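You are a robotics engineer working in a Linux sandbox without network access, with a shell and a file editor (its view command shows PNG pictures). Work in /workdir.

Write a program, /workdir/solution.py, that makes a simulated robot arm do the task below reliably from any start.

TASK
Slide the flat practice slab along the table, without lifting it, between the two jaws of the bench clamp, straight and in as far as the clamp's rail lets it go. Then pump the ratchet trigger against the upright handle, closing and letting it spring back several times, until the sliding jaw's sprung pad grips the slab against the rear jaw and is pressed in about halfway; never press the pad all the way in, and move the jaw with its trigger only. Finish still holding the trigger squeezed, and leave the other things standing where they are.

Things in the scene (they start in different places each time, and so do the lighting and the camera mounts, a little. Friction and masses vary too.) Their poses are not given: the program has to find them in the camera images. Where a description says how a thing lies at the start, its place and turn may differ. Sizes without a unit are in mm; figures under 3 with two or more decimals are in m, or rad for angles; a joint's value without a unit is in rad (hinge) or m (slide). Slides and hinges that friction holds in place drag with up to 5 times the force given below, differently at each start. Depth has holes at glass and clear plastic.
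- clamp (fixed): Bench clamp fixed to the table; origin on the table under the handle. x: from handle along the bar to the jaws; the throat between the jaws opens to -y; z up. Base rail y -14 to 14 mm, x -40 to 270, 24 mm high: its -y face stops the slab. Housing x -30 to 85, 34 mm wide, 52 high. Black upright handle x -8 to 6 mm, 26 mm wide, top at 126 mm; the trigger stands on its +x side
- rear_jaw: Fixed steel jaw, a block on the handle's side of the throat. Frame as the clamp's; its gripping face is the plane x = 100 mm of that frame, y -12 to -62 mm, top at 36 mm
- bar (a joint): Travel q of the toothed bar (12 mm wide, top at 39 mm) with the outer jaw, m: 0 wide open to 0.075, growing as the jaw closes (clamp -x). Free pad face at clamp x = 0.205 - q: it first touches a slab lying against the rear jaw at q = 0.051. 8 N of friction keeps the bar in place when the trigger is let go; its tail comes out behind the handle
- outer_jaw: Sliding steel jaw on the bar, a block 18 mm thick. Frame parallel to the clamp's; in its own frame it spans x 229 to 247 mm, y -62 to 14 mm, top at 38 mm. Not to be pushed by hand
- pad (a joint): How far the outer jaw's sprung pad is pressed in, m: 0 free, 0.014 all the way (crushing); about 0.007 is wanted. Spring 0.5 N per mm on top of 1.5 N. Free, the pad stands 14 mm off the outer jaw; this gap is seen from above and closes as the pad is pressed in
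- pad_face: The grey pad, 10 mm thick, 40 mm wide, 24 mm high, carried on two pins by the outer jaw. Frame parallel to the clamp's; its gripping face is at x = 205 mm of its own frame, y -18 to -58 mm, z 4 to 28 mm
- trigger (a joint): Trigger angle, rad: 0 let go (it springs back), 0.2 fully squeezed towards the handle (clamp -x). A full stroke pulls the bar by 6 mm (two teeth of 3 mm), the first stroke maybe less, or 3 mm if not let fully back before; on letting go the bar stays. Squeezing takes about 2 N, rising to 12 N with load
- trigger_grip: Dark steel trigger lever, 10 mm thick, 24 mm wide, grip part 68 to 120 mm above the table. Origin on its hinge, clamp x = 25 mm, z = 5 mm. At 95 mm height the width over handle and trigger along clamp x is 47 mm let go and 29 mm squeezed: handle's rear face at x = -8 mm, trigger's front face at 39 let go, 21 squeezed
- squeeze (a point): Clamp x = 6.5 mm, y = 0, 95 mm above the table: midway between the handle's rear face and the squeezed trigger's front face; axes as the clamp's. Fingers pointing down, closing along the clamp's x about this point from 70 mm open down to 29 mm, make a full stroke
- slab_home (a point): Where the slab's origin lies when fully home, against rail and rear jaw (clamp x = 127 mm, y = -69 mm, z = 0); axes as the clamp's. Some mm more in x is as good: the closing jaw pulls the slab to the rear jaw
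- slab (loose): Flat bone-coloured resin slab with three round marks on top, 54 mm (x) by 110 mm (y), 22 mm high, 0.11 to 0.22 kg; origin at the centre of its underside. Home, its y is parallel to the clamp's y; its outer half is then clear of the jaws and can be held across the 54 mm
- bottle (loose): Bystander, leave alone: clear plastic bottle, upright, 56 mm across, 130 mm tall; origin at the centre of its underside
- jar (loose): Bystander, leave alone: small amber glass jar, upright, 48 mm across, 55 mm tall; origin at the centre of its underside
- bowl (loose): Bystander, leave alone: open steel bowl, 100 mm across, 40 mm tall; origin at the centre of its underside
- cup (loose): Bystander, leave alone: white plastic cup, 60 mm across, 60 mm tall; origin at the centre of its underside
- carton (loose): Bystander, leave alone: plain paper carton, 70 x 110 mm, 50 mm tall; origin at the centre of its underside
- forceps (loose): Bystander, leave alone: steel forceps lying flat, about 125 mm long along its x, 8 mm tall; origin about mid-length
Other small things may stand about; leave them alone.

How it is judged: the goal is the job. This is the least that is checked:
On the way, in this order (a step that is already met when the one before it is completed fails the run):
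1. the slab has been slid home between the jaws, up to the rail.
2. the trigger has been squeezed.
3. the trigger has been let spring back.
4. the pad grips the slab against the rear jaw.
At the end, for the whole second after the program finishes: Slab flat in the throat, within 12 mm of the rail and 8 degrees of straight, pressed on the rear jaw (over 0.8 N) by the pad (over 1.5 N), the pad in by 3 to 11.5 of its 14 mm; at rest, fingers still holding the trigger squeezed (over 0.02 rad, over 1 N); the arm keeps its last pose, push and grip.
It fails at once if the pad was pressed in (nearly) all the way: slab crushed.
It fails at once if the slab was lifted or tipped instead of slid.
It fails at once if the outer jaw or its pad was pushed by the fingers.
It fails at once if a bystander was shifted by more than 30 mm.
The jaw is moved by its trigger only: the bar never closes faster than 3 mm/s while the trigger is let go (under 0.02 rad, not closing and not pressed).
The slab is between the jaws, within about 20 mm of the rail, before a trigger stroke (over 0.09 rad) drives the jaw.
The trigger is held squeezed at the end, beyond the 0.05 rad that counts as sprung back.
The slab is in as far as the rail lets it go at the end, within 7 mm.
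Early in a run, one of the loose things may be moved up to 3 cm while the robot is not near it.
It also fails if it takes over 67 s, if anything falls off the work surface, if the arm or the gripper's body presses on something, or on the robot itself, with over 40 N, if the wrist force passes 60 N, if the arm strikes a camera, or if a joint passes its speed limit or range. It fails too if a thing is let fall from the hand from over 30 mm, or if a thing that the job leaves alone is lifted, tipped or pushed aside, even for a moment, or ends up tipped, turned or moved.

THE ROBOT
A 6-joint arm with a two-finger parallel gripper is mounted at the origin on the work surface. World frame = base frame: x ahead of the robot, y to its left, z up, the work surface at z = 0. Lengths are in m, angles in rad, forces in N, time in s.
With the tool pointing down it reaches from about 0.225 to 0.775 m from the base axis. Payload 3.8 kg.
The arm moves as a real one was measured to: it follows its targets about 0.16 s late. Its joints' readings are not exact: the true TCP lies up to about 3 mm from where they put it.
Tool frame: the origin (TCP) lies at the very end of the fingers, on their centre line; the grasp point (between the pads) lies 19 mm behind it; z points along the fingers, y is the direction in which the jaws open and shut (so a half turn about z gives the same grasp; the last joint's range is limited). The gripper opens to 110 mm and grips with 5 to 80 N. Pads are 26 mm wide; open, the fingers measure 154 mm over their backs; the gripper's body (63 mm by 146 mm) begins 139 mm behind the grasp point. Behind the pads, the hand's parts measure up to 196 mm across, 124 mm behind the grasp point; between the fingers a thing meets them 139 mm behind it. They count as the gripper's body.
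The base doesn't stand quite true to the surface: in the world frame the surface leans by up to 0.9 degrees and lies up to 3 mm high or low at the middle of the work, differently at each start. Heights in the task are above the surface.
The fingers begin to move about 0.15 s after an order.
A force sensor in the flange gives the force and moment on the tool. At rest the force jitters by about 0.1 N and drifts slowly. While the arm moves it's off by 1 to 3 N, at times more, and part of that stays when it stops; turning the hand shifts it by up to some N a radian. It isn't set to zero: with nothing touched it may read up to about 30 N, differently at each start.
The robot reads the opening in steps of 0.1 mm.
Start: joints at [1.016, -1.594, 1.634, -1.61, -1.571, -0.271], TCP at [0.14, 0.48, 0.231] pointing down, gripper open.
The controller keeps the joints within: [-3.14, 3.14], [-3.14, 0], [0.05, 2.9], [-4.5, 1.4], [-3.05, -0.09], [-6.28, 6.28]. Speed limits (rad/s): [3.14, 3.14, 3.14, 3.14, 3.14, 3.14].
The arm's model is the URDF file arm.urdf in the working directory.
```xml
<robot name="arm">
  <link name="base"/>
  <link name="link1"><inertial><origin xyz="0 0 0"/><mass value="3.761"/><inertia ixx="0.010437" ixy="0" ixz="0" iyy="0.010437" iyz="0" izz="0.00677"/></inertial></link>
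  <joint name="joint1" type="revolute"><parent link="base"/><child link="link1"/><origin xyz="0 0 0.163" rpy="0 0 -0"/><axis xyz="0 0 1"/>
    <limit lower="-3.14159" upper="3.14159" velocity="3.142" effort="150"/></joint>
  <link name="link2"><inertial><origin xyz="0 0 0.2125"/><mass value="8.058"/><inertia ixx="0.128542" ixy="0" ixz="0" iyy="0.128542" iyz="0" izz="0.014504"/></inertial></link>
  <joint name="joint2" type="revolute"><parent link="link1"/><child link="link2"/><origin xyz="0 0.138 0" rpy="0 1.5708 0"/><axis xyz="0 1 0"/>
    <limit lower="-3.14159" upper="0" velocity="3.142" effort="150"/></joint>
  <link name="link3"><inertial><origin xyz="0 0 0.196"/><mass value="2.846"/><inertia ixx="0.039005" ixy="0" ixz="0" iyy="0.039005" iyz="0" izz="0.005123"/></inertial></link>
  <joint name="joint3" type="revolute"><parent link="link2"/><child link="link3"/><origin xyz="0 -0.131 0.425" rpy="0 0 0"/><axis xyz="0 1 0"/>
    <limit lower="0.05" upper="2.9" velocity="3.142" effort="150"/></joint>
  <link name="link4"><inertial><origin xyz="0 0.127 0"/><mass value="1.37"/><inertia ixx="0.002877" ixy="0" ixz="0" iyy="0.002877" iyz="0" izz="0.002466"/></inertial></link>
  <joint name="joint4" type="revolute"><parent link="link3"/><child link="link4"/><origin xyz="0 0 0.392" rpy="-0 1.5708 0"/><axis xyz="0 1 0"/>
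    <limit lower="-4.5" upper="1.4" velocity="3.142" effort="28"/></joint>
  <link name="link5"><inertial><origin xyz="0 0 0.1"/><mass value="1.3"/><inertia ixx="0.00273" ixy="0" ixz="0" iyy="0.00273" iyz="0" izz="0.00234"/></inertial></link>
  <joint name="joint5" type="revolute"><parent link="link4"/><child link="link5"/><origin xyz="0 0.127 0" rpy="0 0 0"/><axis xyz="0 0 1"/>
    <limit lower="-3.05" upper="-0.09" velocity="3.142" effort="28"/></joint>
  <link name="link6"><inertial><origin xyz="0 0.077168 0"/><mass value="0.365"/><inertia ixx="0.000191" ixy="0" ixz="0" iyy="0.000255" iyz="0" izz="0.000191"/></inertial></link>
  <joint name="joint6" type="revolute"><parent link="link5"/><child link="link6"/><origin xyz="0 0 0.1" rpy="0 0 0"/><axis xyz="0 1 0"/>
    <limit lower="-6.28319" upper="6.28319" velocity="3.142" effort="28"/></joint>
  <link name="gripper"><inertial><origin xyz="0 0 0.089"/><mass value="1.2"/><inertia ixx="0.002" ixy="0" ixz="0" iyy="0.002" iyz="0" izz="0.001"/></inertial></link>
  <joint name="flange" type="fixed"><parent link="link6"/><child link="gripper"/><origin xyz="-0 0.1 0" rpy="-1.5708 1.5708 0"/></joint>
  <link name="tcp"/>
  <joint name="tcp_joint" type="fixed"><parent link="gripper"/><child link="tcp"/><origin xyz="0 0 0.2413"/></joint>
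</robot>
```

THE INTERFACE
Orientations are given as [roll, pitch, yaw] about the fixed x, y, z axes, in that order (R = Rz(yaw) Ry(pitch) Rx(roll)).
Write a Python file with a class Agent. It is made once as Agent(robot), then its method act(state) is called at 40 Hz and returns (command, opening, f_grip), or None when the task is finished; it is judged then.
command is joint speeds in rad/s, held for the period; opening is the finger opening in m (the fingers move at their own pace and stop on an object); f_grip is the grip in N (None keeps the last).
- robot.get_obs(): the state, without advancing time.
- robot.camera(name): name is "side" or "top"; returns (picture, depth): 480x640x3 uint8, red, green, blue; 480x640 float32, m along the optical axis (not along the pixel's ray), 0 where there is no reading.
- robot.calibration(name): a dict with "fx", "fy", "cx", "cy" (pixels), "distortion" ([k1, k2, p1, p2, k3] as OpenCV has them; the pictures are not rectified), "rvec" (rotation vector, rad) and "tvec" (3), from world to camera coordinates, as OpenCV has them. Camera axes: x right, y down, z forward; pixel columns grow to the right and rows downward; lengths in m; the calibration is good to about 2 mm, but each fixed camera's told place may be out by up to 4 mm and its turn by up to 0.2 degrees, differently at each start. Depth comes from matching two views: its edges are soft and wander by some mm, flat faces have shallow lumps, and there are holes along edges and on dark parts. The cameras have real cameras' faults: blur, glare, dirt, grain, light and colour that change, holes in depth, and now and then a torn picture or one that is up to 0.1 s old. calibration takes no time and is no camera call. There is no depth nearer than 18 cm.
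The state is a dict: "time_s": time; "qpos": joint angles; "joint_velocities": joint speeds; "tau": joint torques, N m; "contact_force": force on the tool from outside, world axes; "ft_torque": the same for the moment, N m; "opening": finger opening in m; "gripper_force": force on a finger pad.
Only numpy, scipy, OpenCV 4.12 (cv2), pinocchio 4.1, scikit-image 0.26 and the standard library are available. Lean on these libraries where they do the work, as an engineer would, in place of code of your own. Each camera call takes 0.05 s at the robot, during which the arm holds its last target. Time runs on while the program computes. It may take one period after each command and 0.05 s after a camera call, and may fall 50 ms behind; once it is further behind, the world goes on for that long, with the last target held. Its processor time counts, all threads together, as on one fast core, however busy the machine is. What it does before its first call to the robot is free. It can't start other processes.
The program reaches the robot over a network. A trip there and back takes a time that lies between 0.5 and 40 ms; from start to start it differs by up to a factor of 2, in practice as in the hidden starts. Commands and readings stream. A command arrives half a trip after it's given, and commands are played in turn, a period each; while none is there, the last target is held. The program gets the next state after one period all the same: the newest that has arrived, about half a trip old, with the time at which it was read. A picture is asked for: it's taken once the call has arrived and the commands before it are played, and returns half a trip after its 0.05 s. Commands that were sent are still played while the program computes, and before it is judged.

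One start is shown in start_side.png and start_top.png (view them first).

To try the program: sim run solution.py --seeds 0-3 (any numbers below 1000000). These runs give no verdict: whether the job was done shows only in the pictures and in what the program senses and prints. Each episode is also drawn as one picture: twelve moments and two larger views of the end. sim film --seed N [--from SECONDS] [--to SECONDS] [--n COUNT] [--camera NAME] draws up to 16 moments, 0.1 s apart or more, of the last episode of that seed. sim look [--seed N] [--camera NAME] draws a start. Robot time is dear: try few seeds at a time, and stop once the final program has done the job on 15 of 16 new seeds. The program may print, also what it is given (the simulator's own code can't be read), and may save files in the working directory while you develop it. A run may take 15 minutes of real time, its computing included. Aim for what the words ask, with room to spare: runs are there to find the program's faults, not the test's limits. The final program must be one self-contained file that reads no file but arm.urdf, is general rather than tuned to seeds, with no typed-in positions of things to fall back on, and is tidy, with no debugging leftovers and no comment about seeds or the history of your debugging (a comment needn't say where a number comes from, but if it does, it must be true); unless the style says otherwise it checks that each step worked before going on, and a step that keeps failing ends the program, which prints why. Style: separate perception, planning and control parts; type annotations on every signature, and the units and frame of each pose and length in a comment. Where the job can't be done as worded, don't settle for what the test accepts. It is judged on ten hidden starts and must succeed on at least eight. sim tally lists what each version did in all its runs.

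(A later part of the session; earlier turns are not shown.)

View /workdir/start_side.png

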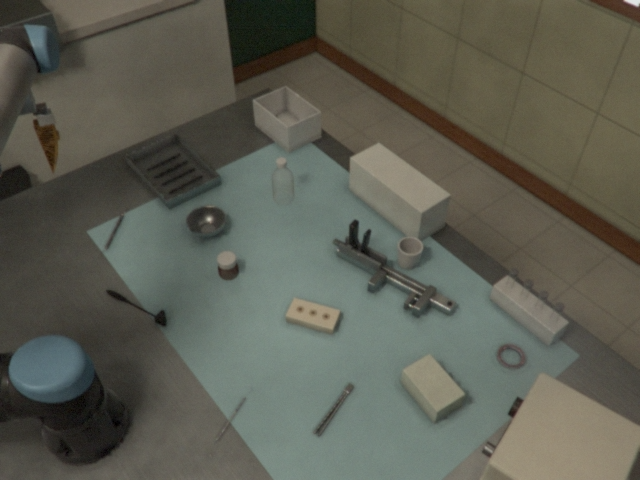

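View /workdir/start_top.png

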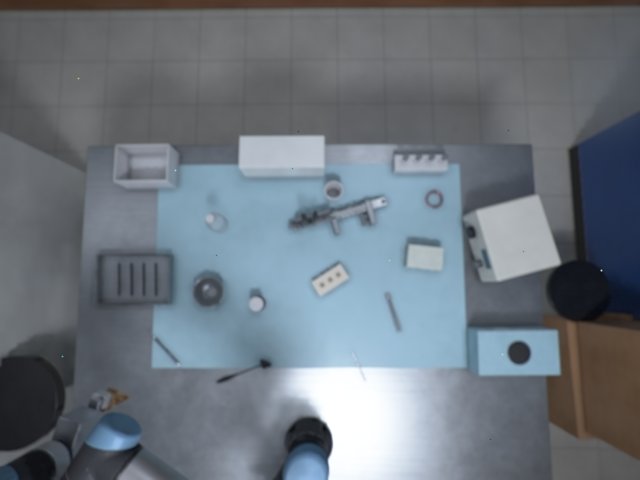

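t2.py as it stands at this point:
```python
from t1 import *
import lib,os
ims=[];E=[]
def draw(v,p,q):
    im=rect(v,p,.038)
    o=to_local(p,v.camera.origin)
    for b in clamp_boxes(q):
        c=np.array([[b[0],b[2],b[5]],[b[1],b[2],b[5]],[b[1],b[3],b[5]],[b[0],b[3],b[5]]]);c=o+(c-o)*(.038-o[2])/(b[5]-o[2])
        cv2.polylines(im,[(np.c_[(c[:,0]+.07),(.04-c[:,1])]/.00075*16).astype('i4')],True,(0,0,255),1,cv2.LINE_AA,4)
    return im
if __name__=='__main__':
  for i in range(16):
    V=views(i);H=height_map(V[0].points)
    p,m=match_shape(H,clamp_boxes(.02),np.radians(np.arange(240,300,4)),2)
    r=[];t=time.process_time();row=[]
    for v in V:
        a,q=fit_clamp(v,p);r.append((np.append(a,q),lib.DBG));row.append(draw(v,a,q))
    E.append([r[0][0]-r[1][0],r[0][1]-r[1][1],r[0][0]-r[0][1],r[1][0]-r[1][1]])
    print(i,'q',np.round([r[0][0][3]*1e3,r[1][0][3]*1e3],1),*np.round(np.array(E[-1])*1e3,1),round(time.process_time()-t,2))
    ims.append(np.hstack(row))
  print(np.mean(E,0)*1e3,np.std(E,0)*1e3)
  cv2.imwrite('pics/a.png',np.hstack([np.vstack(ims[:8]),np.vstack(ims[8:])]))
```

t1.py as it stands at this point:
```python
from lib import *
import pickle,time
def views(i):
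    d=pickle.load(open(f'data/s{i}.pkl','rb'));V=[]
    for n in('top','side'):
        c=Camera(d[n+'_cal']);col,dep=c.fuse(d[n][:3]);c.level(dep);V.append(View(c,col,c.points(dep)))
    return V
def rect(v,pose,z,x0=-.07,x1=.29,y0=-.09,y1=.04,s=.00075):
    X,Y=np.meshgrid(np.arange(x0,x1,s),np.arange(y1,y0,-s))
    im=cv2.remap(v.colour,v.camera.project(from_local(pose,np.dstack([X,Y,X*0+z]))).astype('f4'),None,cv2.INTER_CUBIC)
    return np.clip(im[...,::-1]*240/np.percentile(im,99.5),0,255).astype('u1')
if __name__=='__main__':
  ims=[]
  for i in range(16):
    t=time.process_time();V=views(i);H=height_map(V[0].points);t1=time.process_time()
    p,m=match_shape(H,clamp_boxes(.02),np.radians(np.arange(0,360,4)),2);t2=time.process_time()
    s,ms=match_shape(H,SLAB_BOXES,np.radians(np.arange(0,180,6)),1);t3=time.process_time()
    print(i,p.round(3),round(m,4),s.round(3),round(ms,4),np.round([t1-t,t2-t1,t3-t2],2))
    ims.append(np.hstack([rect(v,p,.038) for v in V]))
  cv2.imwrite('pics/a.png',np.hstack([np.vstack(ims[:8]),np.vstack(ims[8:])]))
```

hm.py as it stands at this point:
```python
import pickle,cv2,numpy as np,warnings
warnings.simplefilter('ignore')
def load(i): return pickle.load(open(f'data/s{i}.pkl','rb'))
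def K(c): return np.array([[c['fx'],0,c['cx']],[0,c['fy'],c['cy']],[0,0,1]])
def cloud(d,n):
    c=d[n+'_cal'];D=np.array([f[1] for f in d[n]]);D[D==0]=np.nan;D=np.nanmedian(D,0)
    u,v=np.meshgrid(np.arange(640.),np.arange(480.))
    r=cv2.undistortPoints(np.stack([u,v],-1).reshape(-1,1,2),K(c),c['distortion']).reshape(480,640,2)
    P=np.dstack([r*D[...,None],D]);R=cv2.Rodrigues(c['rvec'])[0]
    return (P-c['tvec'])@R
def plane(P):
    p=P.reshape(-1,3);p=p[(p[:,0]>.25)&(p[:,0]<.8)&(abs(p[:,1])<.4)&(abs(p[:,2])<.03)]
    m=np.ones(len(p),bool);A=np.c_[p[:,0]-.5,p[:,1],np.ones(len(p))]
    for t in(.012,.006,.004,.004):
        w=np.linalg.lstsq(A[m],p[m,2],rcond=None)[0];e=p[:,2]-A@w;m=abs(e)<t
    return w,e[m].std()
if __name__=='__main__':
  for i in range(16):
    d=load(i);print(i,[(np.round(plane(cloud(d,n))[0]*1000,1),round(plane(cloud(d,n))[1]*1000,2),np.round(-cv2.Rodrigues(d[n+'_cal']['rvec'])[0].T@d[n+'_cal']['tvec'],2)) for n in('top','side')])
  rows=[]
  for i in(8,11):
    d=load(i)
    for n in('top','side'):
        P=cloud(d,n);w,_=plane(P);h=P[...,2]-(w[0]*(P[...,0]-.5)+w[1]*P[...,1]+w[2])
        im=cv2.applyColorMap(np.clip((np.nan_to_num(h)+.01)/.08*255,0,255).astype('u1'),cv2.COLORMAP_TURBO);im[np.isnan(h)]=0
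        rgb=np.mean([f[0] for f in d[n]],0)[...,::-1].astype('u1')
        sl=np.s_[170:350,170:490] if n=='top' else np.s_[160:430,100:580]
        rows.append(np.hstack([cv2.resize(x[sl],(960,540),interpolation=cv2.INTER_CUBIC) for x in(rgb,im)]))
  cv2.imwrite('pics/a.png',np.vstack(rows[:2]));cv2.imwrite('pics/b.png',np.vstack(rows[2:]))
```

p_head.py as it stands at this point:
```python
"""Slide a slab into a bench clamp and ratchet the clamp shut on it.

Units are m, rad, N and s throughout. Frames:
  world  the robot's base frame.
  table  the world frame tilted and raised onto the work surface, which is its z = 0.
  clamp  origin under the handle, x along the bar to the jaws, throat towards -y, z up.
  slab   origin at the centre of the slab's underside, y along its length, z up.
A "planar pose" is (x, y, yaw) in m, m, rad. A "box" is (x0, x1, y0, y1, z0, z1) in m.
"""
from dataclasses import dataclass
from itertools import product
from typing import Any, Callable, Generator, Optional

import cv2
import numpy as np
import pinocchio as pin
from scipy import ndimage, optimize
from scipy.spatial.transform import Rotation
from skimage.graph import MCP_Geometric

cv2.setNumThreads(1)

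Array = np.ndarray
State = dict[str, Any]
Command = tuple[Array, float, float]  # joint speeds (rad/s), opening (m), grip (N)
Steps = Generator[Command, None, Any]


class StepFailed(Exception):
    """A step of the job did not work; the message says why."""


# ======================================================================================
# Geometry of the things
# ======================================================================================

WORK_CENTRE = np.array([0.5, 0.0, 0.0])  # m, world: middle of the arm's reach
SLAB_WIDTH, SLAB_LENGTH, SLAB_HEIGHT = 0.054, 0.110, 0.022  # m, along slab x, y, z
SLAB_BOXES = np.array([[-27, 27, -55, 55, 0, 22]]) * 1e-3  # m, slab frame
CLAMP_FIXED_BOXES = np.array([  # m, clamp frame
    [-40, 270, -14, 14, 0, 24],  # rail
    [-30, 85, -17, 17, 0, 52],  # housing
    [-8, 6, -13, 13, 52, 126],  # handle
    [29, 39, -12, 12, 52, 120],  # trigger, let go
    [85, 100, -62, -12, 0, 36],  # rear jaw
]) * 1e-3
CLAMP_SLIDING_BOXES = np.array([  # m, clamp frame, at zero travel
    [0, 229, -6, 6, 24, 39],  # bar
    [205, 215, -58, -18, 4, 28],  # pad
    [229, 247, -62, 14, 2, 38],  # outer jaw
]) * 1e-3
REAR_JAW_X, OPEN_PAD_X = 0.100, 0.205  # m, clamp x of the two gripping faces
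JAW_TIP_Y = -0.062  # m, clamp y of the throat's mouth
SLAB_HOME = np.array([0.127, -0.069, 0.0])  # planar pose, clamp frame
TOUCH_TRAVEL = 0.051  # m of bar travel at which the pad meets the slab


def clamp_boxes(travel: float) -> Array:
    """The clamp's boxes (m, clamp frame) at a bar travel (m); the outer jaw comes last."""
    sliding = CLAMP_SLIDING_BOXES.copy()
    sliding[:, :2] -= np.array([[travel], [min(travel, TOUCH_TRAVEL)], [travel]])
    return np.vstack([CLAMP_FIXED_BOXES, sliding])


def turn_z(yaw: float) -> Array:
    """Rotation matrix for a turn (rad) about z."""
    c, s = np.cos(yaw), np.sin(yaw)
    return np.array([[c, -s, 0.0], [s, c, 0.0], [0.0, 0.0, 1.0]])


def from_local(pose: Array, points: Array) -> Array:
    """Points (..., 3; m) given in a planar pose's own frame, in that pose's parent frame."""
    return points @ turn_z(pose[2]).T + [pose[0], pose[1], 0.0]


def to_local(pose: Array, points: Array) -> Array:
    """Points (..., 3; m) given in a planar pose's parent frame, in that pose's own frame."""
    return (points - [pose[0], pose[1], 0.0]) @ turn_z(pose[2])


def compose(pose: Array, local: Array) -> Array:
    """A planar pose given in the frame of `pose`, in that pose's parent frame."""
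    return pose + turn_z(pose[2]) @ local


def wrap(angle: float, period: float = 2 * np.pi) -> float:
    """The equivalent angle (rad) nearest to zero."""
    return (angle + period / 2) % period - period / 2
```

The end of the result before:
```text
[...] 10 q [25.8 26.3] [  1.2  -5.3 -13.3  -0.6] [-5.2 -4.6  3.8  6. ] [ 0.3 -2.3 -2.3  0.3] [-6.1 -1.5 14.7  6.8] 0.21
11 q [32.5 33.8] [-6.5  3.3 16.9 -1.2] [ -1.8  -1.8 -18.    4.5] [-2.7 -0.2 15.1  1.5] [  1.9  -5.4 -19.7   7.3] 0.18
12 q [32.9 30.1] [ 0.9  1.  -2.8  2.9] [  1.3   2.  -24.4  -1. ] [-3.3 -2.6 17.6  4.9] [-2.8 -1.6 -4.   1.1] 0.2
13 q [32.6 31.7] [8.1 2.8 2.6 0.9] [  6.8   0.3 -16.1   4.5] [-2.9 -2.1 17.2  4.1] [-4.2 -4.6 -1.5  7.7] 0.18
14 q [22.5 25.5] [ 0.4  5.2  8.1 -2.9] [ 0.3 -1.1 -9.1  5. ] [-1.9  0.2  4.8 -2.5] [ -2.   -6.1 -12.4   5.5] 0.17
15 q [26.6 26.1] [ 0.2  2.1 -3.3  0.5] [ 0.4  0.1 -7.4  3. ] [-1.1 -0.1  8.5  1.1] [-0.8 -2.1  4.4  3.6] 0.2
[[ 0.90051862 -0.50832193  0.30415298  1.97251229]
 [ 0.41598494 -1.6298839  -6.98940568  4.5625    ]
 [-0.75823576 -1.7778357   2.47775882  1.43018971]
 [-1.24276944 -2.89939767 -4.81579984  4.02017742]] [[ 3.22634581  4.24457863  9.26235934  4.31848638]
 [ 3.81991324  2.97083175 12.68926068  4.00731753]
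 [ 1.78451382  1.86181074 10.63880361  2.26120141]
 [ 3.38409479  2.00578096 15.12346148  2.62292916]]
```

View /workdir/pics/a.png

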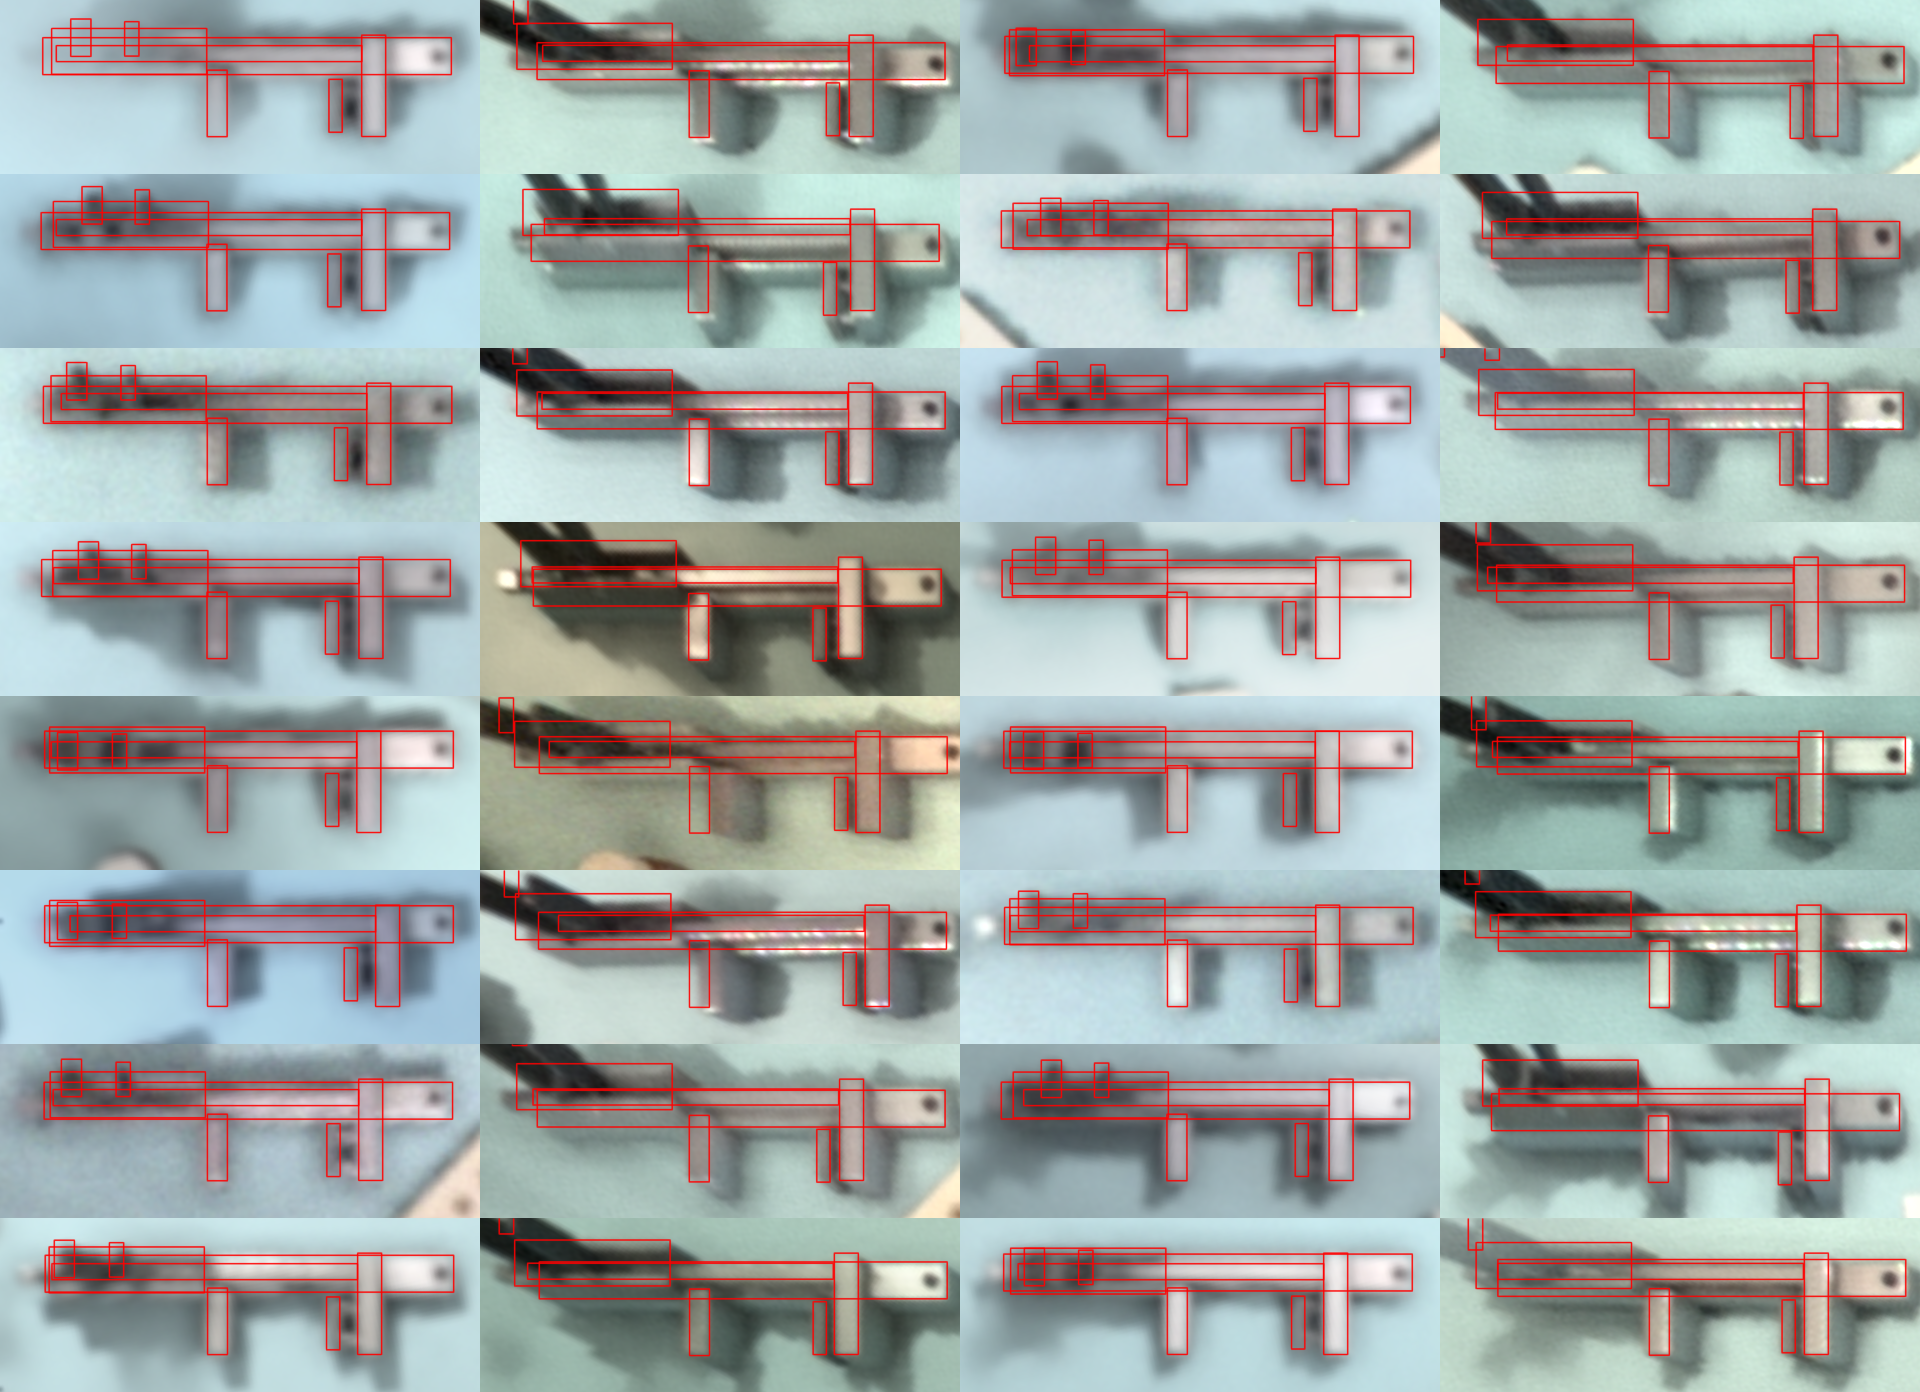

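```bash
cd /workdir; cat > t3.py <<'E'
from t2 import *
def patch(view,pose,xs,ys,z):
    X,Y=np.meshgrid(xs,ys);return sample(view.colour,view.camera.project(from_local(pose,np.dstack([X,Y,X*0+z]))))
def bolt(view,pose):
    o=np.arange(-.024,.0241,.0005)
    g=np.log(patch(view,pose,.26+o,o,.025).mean(2)+5);g=cv2.GaussianBlur(g,(0,0),3)
    ring=np.array([ndimage.shift(g,(15*np.sin(a),15*np.cos(a)),order=1,mode='nearest') for a in np.arange(8)*np.pi/4])
    s=np.sort(ring,0)[:4].mean(0)-g;s=s[20:-20,20:-20];r,c=np.unravel_index(s.argmax(),s.shape)
    return from_local(pose,np.array([.26+o[c+20],o[r+20],0]))[:2],s.max(),o[c+20],o[r+20]
acc=[[],[]];plots=[]
for i in range(16):
    V=views(i);H=height_map(V[0].points)
    p,m=match_shape(H,clamp_boxes(.02),np.radians(np.arange(240,300,4)),2)
    out=[];pl=np.full((170,900,3),255,'u1')
    for k,v in enumerate(V):
        q=rough_travel(v,p);a,_=fit_to_depth(v,clamp_boxes(q),p);q=rough_travel(v,a)
        b,s,dx,dy=bolt(v,a)
        P=lambda y:compose(np.append(b,y),[-.26,0,0])
        bx=clamp_boxes(q);M=EdgeModel(v,np.delete(bx[:-2],3,0),a,bx)
        ys=a[2]+np.arange(-.06,.06,.002);sc=ndimage.gaussian_filter1d([M.contrast(P(y)) for y in ys],2);y=ys[np.argmax(sc)]
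        xs=np.arange(.06,.27,.00025);col=patch(v,P(y),xs,np.arange(-.054,-.022,.002),.038).mean(0);g=col.mean(1)
        d=ndimage.gaussian_filter1d(g,2,order=1)
        j=np.roll(d,36)-np.roll(d,-36);j[abs(xs-(.238-q))>.010]=-9;qq=.238-xs[j.argmax()]
        j=np.roll(d,30)-np.roll(d,-30);j[abs(xs-(.092))>.008]=-9;rr=xs[j.argmax()]
        out.append([b[0],b[1],y,y-a[2],s,dx,dy,qq,rr])
        acc[k].append(rect(v,P(y),.036 if k else .024,s=.00025).astype('f4'))
        cv2.polylines(pl,[np.c_[np.arange(len(xs)),165-160*(g-g.min())/np.ptp(g)].astype('i4')],False,[(255,0,0),(0,0,255)][k],1,cv2.LINE_AA)
        for e in(-.009,.009):x=int((.238-qq+e-.06)/.00025);cv2.line(pl,(x,k*85),(x,85+k*85),[(255,0,0),(0,0,255)][k])
    cv2.line(pl,(160,0),(160,170),(0,160,0));plots.append(pl)
    o=np.array(out)*1e3;print(i,'dxy,yaw',(o[0,:3]-o[1,:3]).round(1),'yaw-depth',o[:,3].round(),'s',o[:,4].round(),'off',o[:,5:7].ravel().round(1),'q',o[:,7].round(1),'rear',o[:,8].round(1))
cv2.imwrite('pics/a.png',np.hstack([np.vstack(plots[:8]),np.vstack(plots[8:])]))
A=[np.mean(a,0).astype('u1') for a in acc]
for a in A:
    for x in(-40,-30,85,100,260,270):cv2.line(a,((x+70)*4,0),((x+70)*4,520),(0,0,255))
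    for y in(14,-14,-62):cv2.line(a,(0,(40-y)*4),(1440,(40-y)*4),(0,0,255))
cv2.imwrite('pics/b.png',np.vstack(A))
E
python3 t3.py
```

View /workdir/pics/a.png

View /workdir/pics/b.png

```text
0 dxy,yaw [ 0.8 -0.8 11.8] yaw-depth [  8. -10.] s [158. 669.] off [ 2.   0.5  4.  -0.5] q [28.5 26.5] rear [92.5 99.8]
1 dxy,yaw [  1.9   6.3 -33.7] yaw-depth [ 8. 38.] s [116. 447.] off [ 4.   1.   5.5 -0.5] q [30.  28.7] rear [90.  93.3]
2 dxy,yaw [ -3.9  -0.  -20.2] yaw-depth [-4.  6.] s [234. 580.] off [ 2.5 -1.   3.5 -1. ] q [26.2 23. ] rear [89.5 92.8]
3 dxy,yaw [-2.1 -3.7 -5.7] yaw-depth [10. 24.] s [210. 518.] off [3.  1.  3.5 0. ] q [33.7 31.2] rear [87.8 92.3]
4 dxy,yaw [ 1.3  0.7 -6.3] yaw-depth [-6. 12.] s [206. 407.] off [ 7.  -1.  14.  -0.5] q [35.2 24. ] rear [90. 84.]
5 dxy,yaw [  2.5   1.7 -30.4] yaw-depth [-2. 24.] s [184. 606.] off [ 3.5  0.5  5.5 -1. ] q [20.5 18. ] rear [92.3 98.3]
6 dxy,yaw [  0.5  -2.6 -20.6] yaw-depth [ 6. 36.] s [220. 485.] off [ 3.  -0.5  5.   0.5] q [30.7 29.5] rear [89.  97.5]
7 dxy,yaw [ -0.1  -6.5 -11.9] yaw-depth [  2. -20.] s [201. 544.] off [ 4.   1.   2.  -4.5] q [33.5 31.2] rear [92.3 94.5]
8 dxy,yaw [  1.9   2.9 -24.9] yaw-depth [-12.  20.] s [252. 622.] off [ 3.   0.5  2.5 -1.5] q [22. 18.] rear [89.5 98.8]
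9 dxy,yaw [  6.9  -2.8 -28.8] yaw-depth [-4.  6.] s [187. 592.] off [ 0.  -1.   2.  -3.5] q [21.7 19. ] rear [90.3 91.8]
10 dxy,yaw [ -4.1  -4.3 -30.2] yaw-depth [ 4. 38.] s [147. 475.] off [1.5 1.  2.  1. ] q [27.2 26. ] rear [92.3 98.5]
11 dxy,yaw [-3.5 -1.4 16. ] yaw-depth [ 20. -14.] s [182. 486.] off [ 4.   2.5  4.  -0.5] q [36.5 32.7] rear [89.8 98.3]
12 dxy,yaw [ 0.3  1.7 -2.4] yaw-depth [18. -4.] s [270. 847.] off [ 4.5  2.   4.  -3.5] q [34.5 31.7] rear [90.5 96.3]
13 dxy,yaw [  5.4   3.  -20.1] yaw-depth [20. 24.] s [155. 511.] off [5.5 2.5 8.  0. ] q [36.7 34. ] rear [90.3 92.3]
14 dxy,yaw [ -1.5   0.6 -31.1] yaw-depth [-2. 20.] s [ 97. 449.] off [ 2.5 -1.5  4.5 -2.5] q [27.5 25.7] rear [89.5 93.3]
15 dxy,yaw [-1.2 -0.5  0.6] yaw-depth [ 0. -8.] s [203. 606.] off [ 1.5  0.   0.5 -0.5] q [27.5 24.2] rear [91.3 96.3]
```

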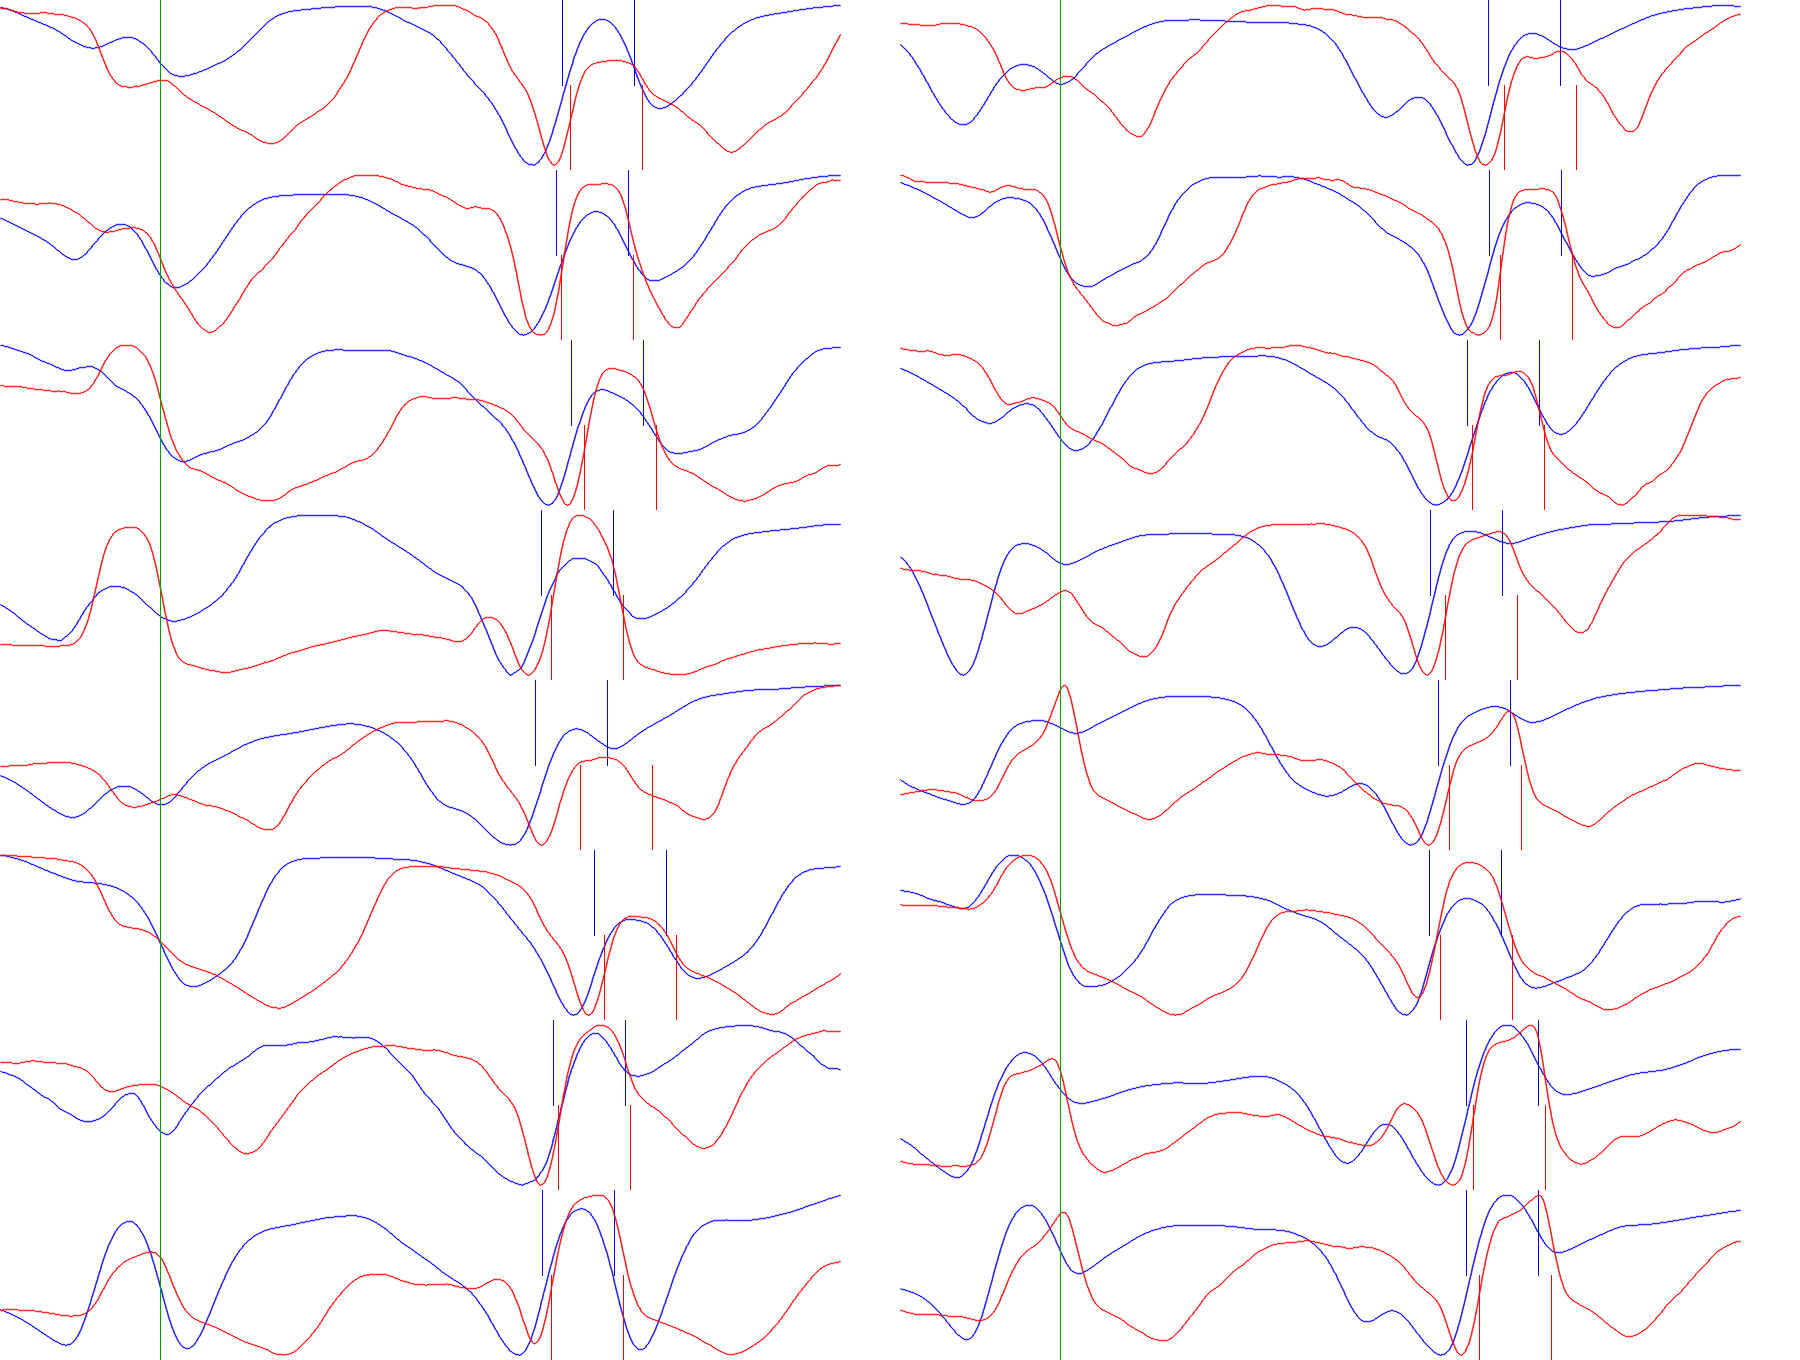

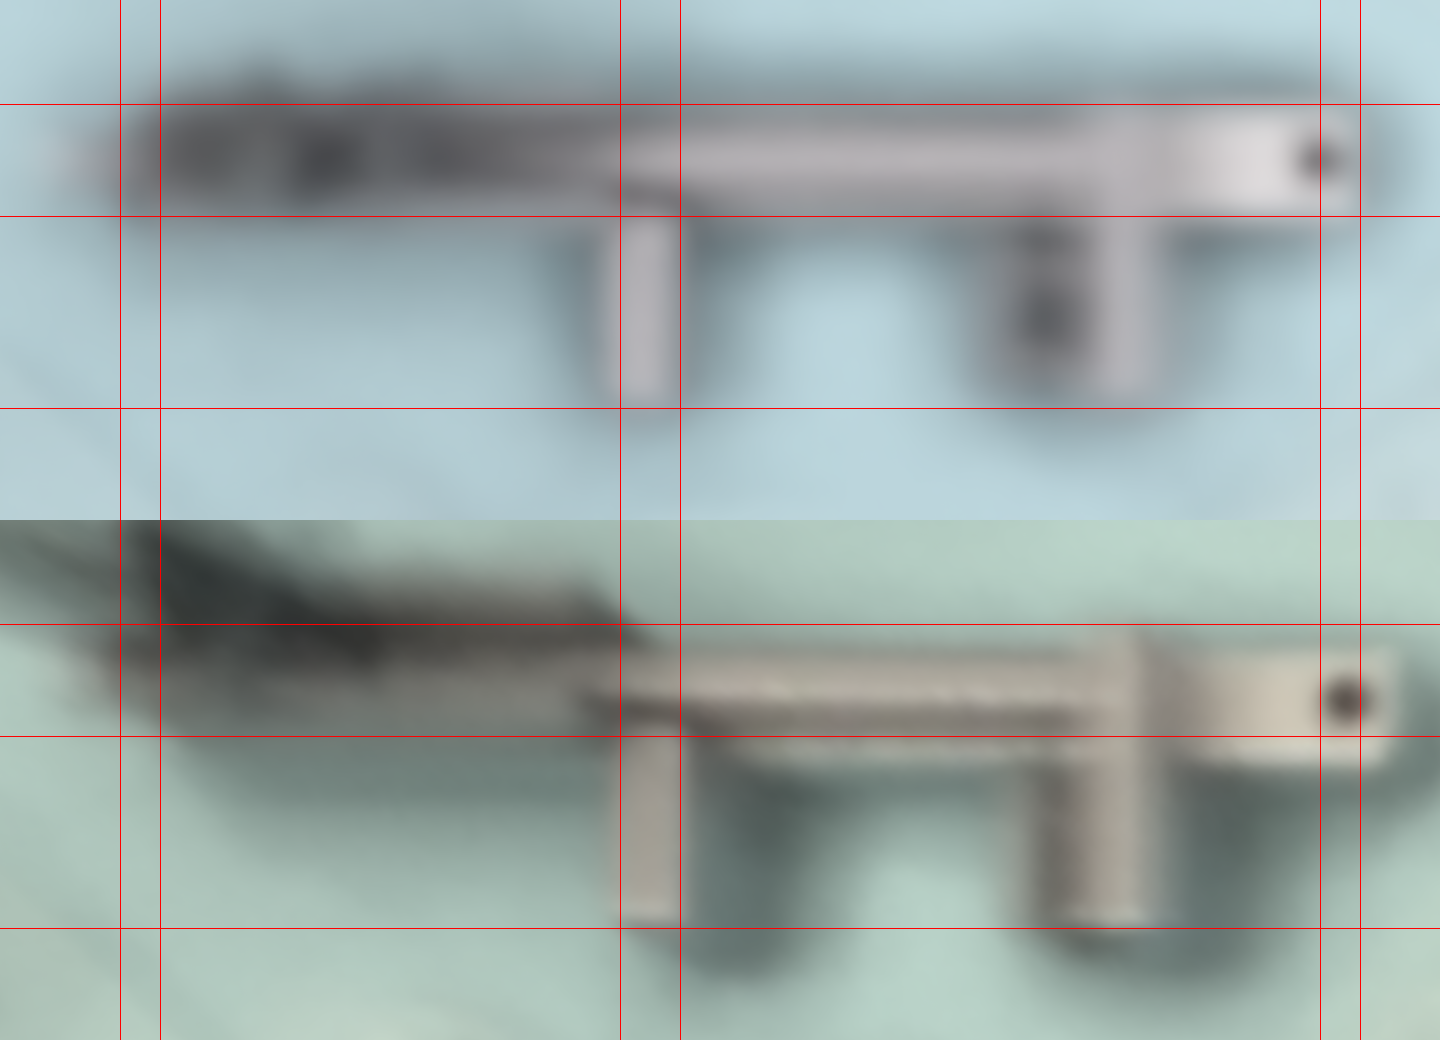

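```bash
cd /workdir; sed -i 's/\[85, 100, -62, -12, 0, 36\]/[82, 100, -62, -12, 0, 36]/; s/\[0, 229, -6, 6, 24, 39\]/[-25, 229, -6, 6, 24, 39]/' p_head.py
cat > p_ctl.py <<'E'
# ======================================================================================
# Control
# ======================================================================================

PERIOD = 0.025  # s
TOOL_DOWN = np.array([[0.0, 1.0, 0.0], [1.0, 0.0, 0.0], [0.0, 0.0, -1.0]])  # jaws along x


class Arm:
    """Moves the downward-pointing hand. Each motion is a generator of one command per period.

    A "hand pose" is (x, y, z, yaw): the TCP (m) and the direction in which the jaws close (rad),
    in the table frame.
    """

    def __init__(self, model: pin.Model, state: State, table: pin.SE3) -> None:
        self.model, self.data, self.tcp = model, model.createData(), model.getFrameId("tcp")
        self.table = table  # the table frame in the world
        self.state = state
        self.joints = np.array(state["qpos"], float)  # rad, the target reached by the commands sent
        self.target = self.hand_pose(self.joints)  # hand pose
        self.opening, self.grip = 0.11, 20.0  # m, N

    def placement(self, joints: Array) -> pin.SE3:
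        """The tool frame in the world at these joint angles (rad)."""
        pin.framesForwardKinematics(self.model, self.data, joints)
        return self.data.oMf[self.tcp]

    def hand_pose(self, joints: Array) -> Array:
        """The hand pose at these joint angles (rad)."""
        tool = self.table.actInv(self.placement(joints))
        return np.append(tool.translation, np.arctan2(tool.rotation[1, 1], tool.rotation[0, 1]))

    @property
    def position(self) -> Array:
        """Measured TCP (m, table frame)."""
        return self.hand_pose(np.array(self.state["qpos"], float))[:3]

    @property
    def force(self) -> Array:
        """Force on the tool (N, table axes), sensor bias included."""
        return self.table.rotation.T @ self.state["contact_force"]

    def command(self, pose: Array) -> Command:
        """The command that takes the target to a nearby hand pose in one period."""
        goal = self.table * pin.SE3(turn_z(pose[3]) @ TOOL_DOWN, pose[:3].copy())
        joints = self.joints.copy()
        for _ in range(3):
            error = pin.log6(self.placement(joints).actInv(goal)).vector
            jacobian = pin.computeFrameJacobian(self.model, self.data, joints, self.tcp)
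            joints += np.linalg.solve(jacobian.T @ jacobian + 1e-6 * np.eye(6), jacobian.T @ error)
        if np.any(joints < self.model.lowerPositionLimit + 0.03) or np.any(
                joints > self.model.upperPositionLimit - 0.03):
            raise StepFailed("the next move is out of the arm's reach")
        speeds = (joints - self.joints) / PERIOD
        speeds /= max(1.0, np.max(np.abs(speeds) / (0.7 * self.model.velocityLimit)))
        self.joints += speeds * PERIOD
        self.target = np.array(pose, float)
        return speeds, self.opening, self.grip

    def wait(self, duration: float) -> Steps:
        """Hold still for a time (s); returns the mean force (N, table axes)."""
        forces = []
        for _ in range(round(duration / PERIOD)):
            yield self.command(self.target)
            forces.append(self.force)
        return np.mean(forces, axis=0)

    def line(self, goal: Array, speed: float, turn_rate: float) -> Array:
        """Hand poses, one a period, to a goal hand pose, at peak rates in m/s and rad/s."""
        change = goal - self.target
        duration = max(0.3, np.pi / 2 * np.linalg.norm(change[:3]) / speed, np.pi / 2 * abs(change[3]) / turn_rate)
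        phase = np.linspace(0.0, np.pi, int(duration / PERIOD) + 2)[1:]
        return self.target + np.outer((1 - np.cos(phase)) / 2, change)

    def move(self, goal: Array, speed: float = 0.45, turn_rate: float = 1.4) -> Steps:
        """Move in a straight line to a hand pose, at peak rates in m/s and rad/s."""
        for pose in self.line(np.asarray(goal), speed, turn_rate):
            yield self.command(pose)


E
cat p_head.py p_perc.py p_perc2.py p_ctl.py - > probe.py <<'E'
import pickle
class Agent:
    def __init__(s,r):
        s.m=pin.buildModelFromUrdf('arm.urdf');s.r=r;s.g=s.run();s.arm=None;s.out={}
    def act(s,st):
        if s.arm:s.arm.state=st
        return next(s.g,None)
    def run(s):
        r=s.r;pl=[];C={}
        for n in('top','side'):
            c=C[n]=Camera(r.calibration(n));pl.append(c.level(c.fuse([r.camera(n) for _ in range(3)])[1]))
        a=s.arm=Arm(s.m,r.get_obs(),table_frame(np.mean(pl,0)));print(a.target)
        seq=[]
        for k in range(8):
            seq.append((a.state['time_s'],r.camera('top')[0]));yield from a.wait(.7)
        yield from a.move([.38,.2,.3,a.target[3]-.5])
        y=a.target[3]+wrap(-.72-a.target[3],np.pi)
        yield from a.move([.33,-.36,.45,y]);yield from a.wait(.6);print(a.position-a.target[:3],a.joints-a.state['qpos'],a.joints)
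        col,_=C['side'].fuse([r.camera('side') for _ in range(3)])
        X,Z=np.meshgrid(np.arange(-.12,.12,.00025),np.arange(.2,-.02,-.00025))
        im=sample(col,C['side'].project(from_local(np.array([.33,-.36,y]),np.dstack([X,X*0,Z+.45]))))
        pickle.dump((seq,im),open('probe.pkl','wb'))
        yield from a.move([.33,-.08,.03,y]);yield from a.wait(.5);f0=yield from a.wait(.1)
        while a.force[2]-f0[2]<5 and a.target[2]>-.012:
            yield a.command(a.target-[0,0,.008*PERIOD,0])
            if a.target[2]<.004:print(round(a.target[2]*1e3,2),round(a.position[2]*1e3,2),(a.force-f0).round(1))
        z=a.position[2]
        for k in range(16):
            yield a.command(np.array([.33,-.08,z,y]));print('h',round(a.target[2]*1e3,2),round(a.position[2]*1e3,2),(a.force-f0).round(1))
E
sim run probe.py --seeds 2-2; python3 -c "
import pickle,cv2,numpy as np
seq,im=pickle.load(open('probe.pkl','rb'));im=np.clip(im[...,::-1]*1.8,0,255).astype('u1').copy()
for x in(-77,-55,55,77):cv2.line(im,((120+x)*4,0),((120+x)*4,880),(0,0,255))
for z in(0,50,100,150):cv2.line(im,(0,(200-z)*4),(960,(200-z)*4),(0,255,0))
cv2.imwrite('pics/a.png',im)
print([t for t,_ in seq]);D=[cv2.absdiff(i,seq[0][1])[110:410,120:520]*3 for t,i in seq];cv2.imwrite('pics/b.png',np.vstack([np.hstack(D[:4]),np.hstack(D[4:])]))"
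```

View /workdir/pics/a.png

View /workdir/pics/b.png

```text
seed 2: ran (18.97 s)
  peaks (forces smoothed over 0.04 s; joint_speed as a share of its limit): {'wrist_N': 11.34, 'joint_speed': 0.41}
  printed:
    [0.1408088  0.4823111  0.22484746 2.85778928]
    [ 3.09638641e-06  3.62118740e-06 -9.42210721e-07] [-6.21415768e-06  1.09027058e-05 -1.68671284e-05  1.27725650e-05
     -4.23052456e-06  4.88288506e-07] [-1.11977421 -1.4783771   0.93051113 -1.01533123 -1.56308823 -1.97060351]
    3.8 4.99 [-0.2  0.9  0.5]
    3.6 4.79 [-0.2  0.6  0.3]
    3.4 4.59 [0.  0.8 0.6]
    3.2 4.39 [0.3 0.7 0.6]
    3.0 4.19 [0.2 0.2 0.7]
    2.8 3.99 [0.5 0.4 0.3]
    2.6 3.79 [ 0.4 -0.1  0.1]
    2.4 3.59 [0.7 0.5 0.4]
    2.2 3.39 [0.7 0.6 0.2]
    2.0 3.19 [0.8 0.6 0.3]
    1.8 2.99 [ 0.6  0.3 -0.4]
    1.6 2.79 [ 0.7  0.4 -0.3]
    1.4 2.59 [ 0.8  0.8 -0.2]
    1.2 2.39 [ 0.5  0.8 -0.3]
    1.0 2.19 [ 0.9  0.5 -0.3]
    0.8 1.99 [ 1.1  0.4 -0.1]
    0.6 1.79 [ 0.7  0.2 -0.1]
    0.4 1.59 [0.9 0.3 0.2]
    0.2 1.39 [0.3 0.7 0.4]
    0.0 1.19 [-0.1  0.7  0.3]
    -0.2 0.99 [-0.2  1.1 -0.2]
    -0.4 0.79 [0.2 0.5 0.1]
    -0.6 0.59 [ 0.   0.5 -0. ]
    -0.8 0.39 [0.2 0.6 0.2]
    -1.0 0.19 [-0.1  0.1 -0.3]
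    -1.2 -0.01 [-0.  0.  0.]
    -1.4 -0.21 [-0.2  0.  -0.4]
    -1.6 -0.41 [-0.2  0.1 -0.2]
    -1.8 -0.61 [-0.6  0.  -0. ]
    -2.0 -0.81 [ 0.1 -0.  -0. ]
    -2.2 -1.01 [-0.3 -0.1  0.1]
    -2.4 -1.21 [-0.3 -0.1  0.7]
    -2.6 -1.41 [-0.5 -0.   0.4]
    -2.8 -1.61 [ 0.  -0.2  0.2]
    -3.0 -1.81 [ 0.3 -0.  -0.2]
    -3.2 -2.01 [ 0.4 -0.2 -0.6]
    -3.4 -2.22 [ 0.3  0.3 -0.7]
    -3.6 -2.41 [ 0.1  0.2 -0.4]
    -3.8 -2.61 [ 0.4  0.2 -0.1]
    -4.0 -2.81 [ 0.2  0.8 -0.4]
    -4.2 -3.01 [-0.   0.4 -0.8]
    -4.4 -3.21 [-0.4  0.7 -0.5]
    -4.6 -3.42 [-0.5  0.  -0.5]
    -4.8 -3.6 [-0.2  0.5  0.3]
    -5.0 -3.79 [-0.3  1.   1.8]
    -5.2 -3.96 [-0.5  0.8  3.8]
    -5.4 -4.12 [-1.1  1.3  6.4]
    h -4.12 -4.26 [-2.   1.9  9.1]
    h -4.12 -4.38 [-2.6  2.6 11.5]
    h -4.12 -4.41 [-2.8  2.8 12.2]
    h -4.12 -4.34 [-2.9  2.6 11. ]
    h -4.12 -4.27 [-2.7  2.3  9.2]
    h -4.12 -4.2 [-2.4  1.9  7.8]
    h -4.12 -4.15 [-1.8  1.9  6.7]
    h -4.12 -4.11 [-1.5  1.5  5.9]
    h -4.12 -4.07 [-1.2  1.4  5.4]
    h -4.12 -4.05 [-1.4  1.4  5. ]
    h -4.12 -4.03 [-1.3  1.4  4.8]
    h -4.12 -4.02 [-1.   1.3  4.6]
    h -4.12 -4.01 [-0.9  1.1  4.7]
    h -4.12 -4.0 [-0.9  1.1  4.5]
    h -4.12 -3.99 [-0.7  1.   4.5]
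    h -4.12 -4.0 [-0.9  1.1  4.3]
seed 2 drawn, picture: /workdir/pics/film_17_2.png
1 run
[0.3167, 1.0667, 1.825, 2.575, 3.325, 4.0833, 4.8333, 5.5833]
```

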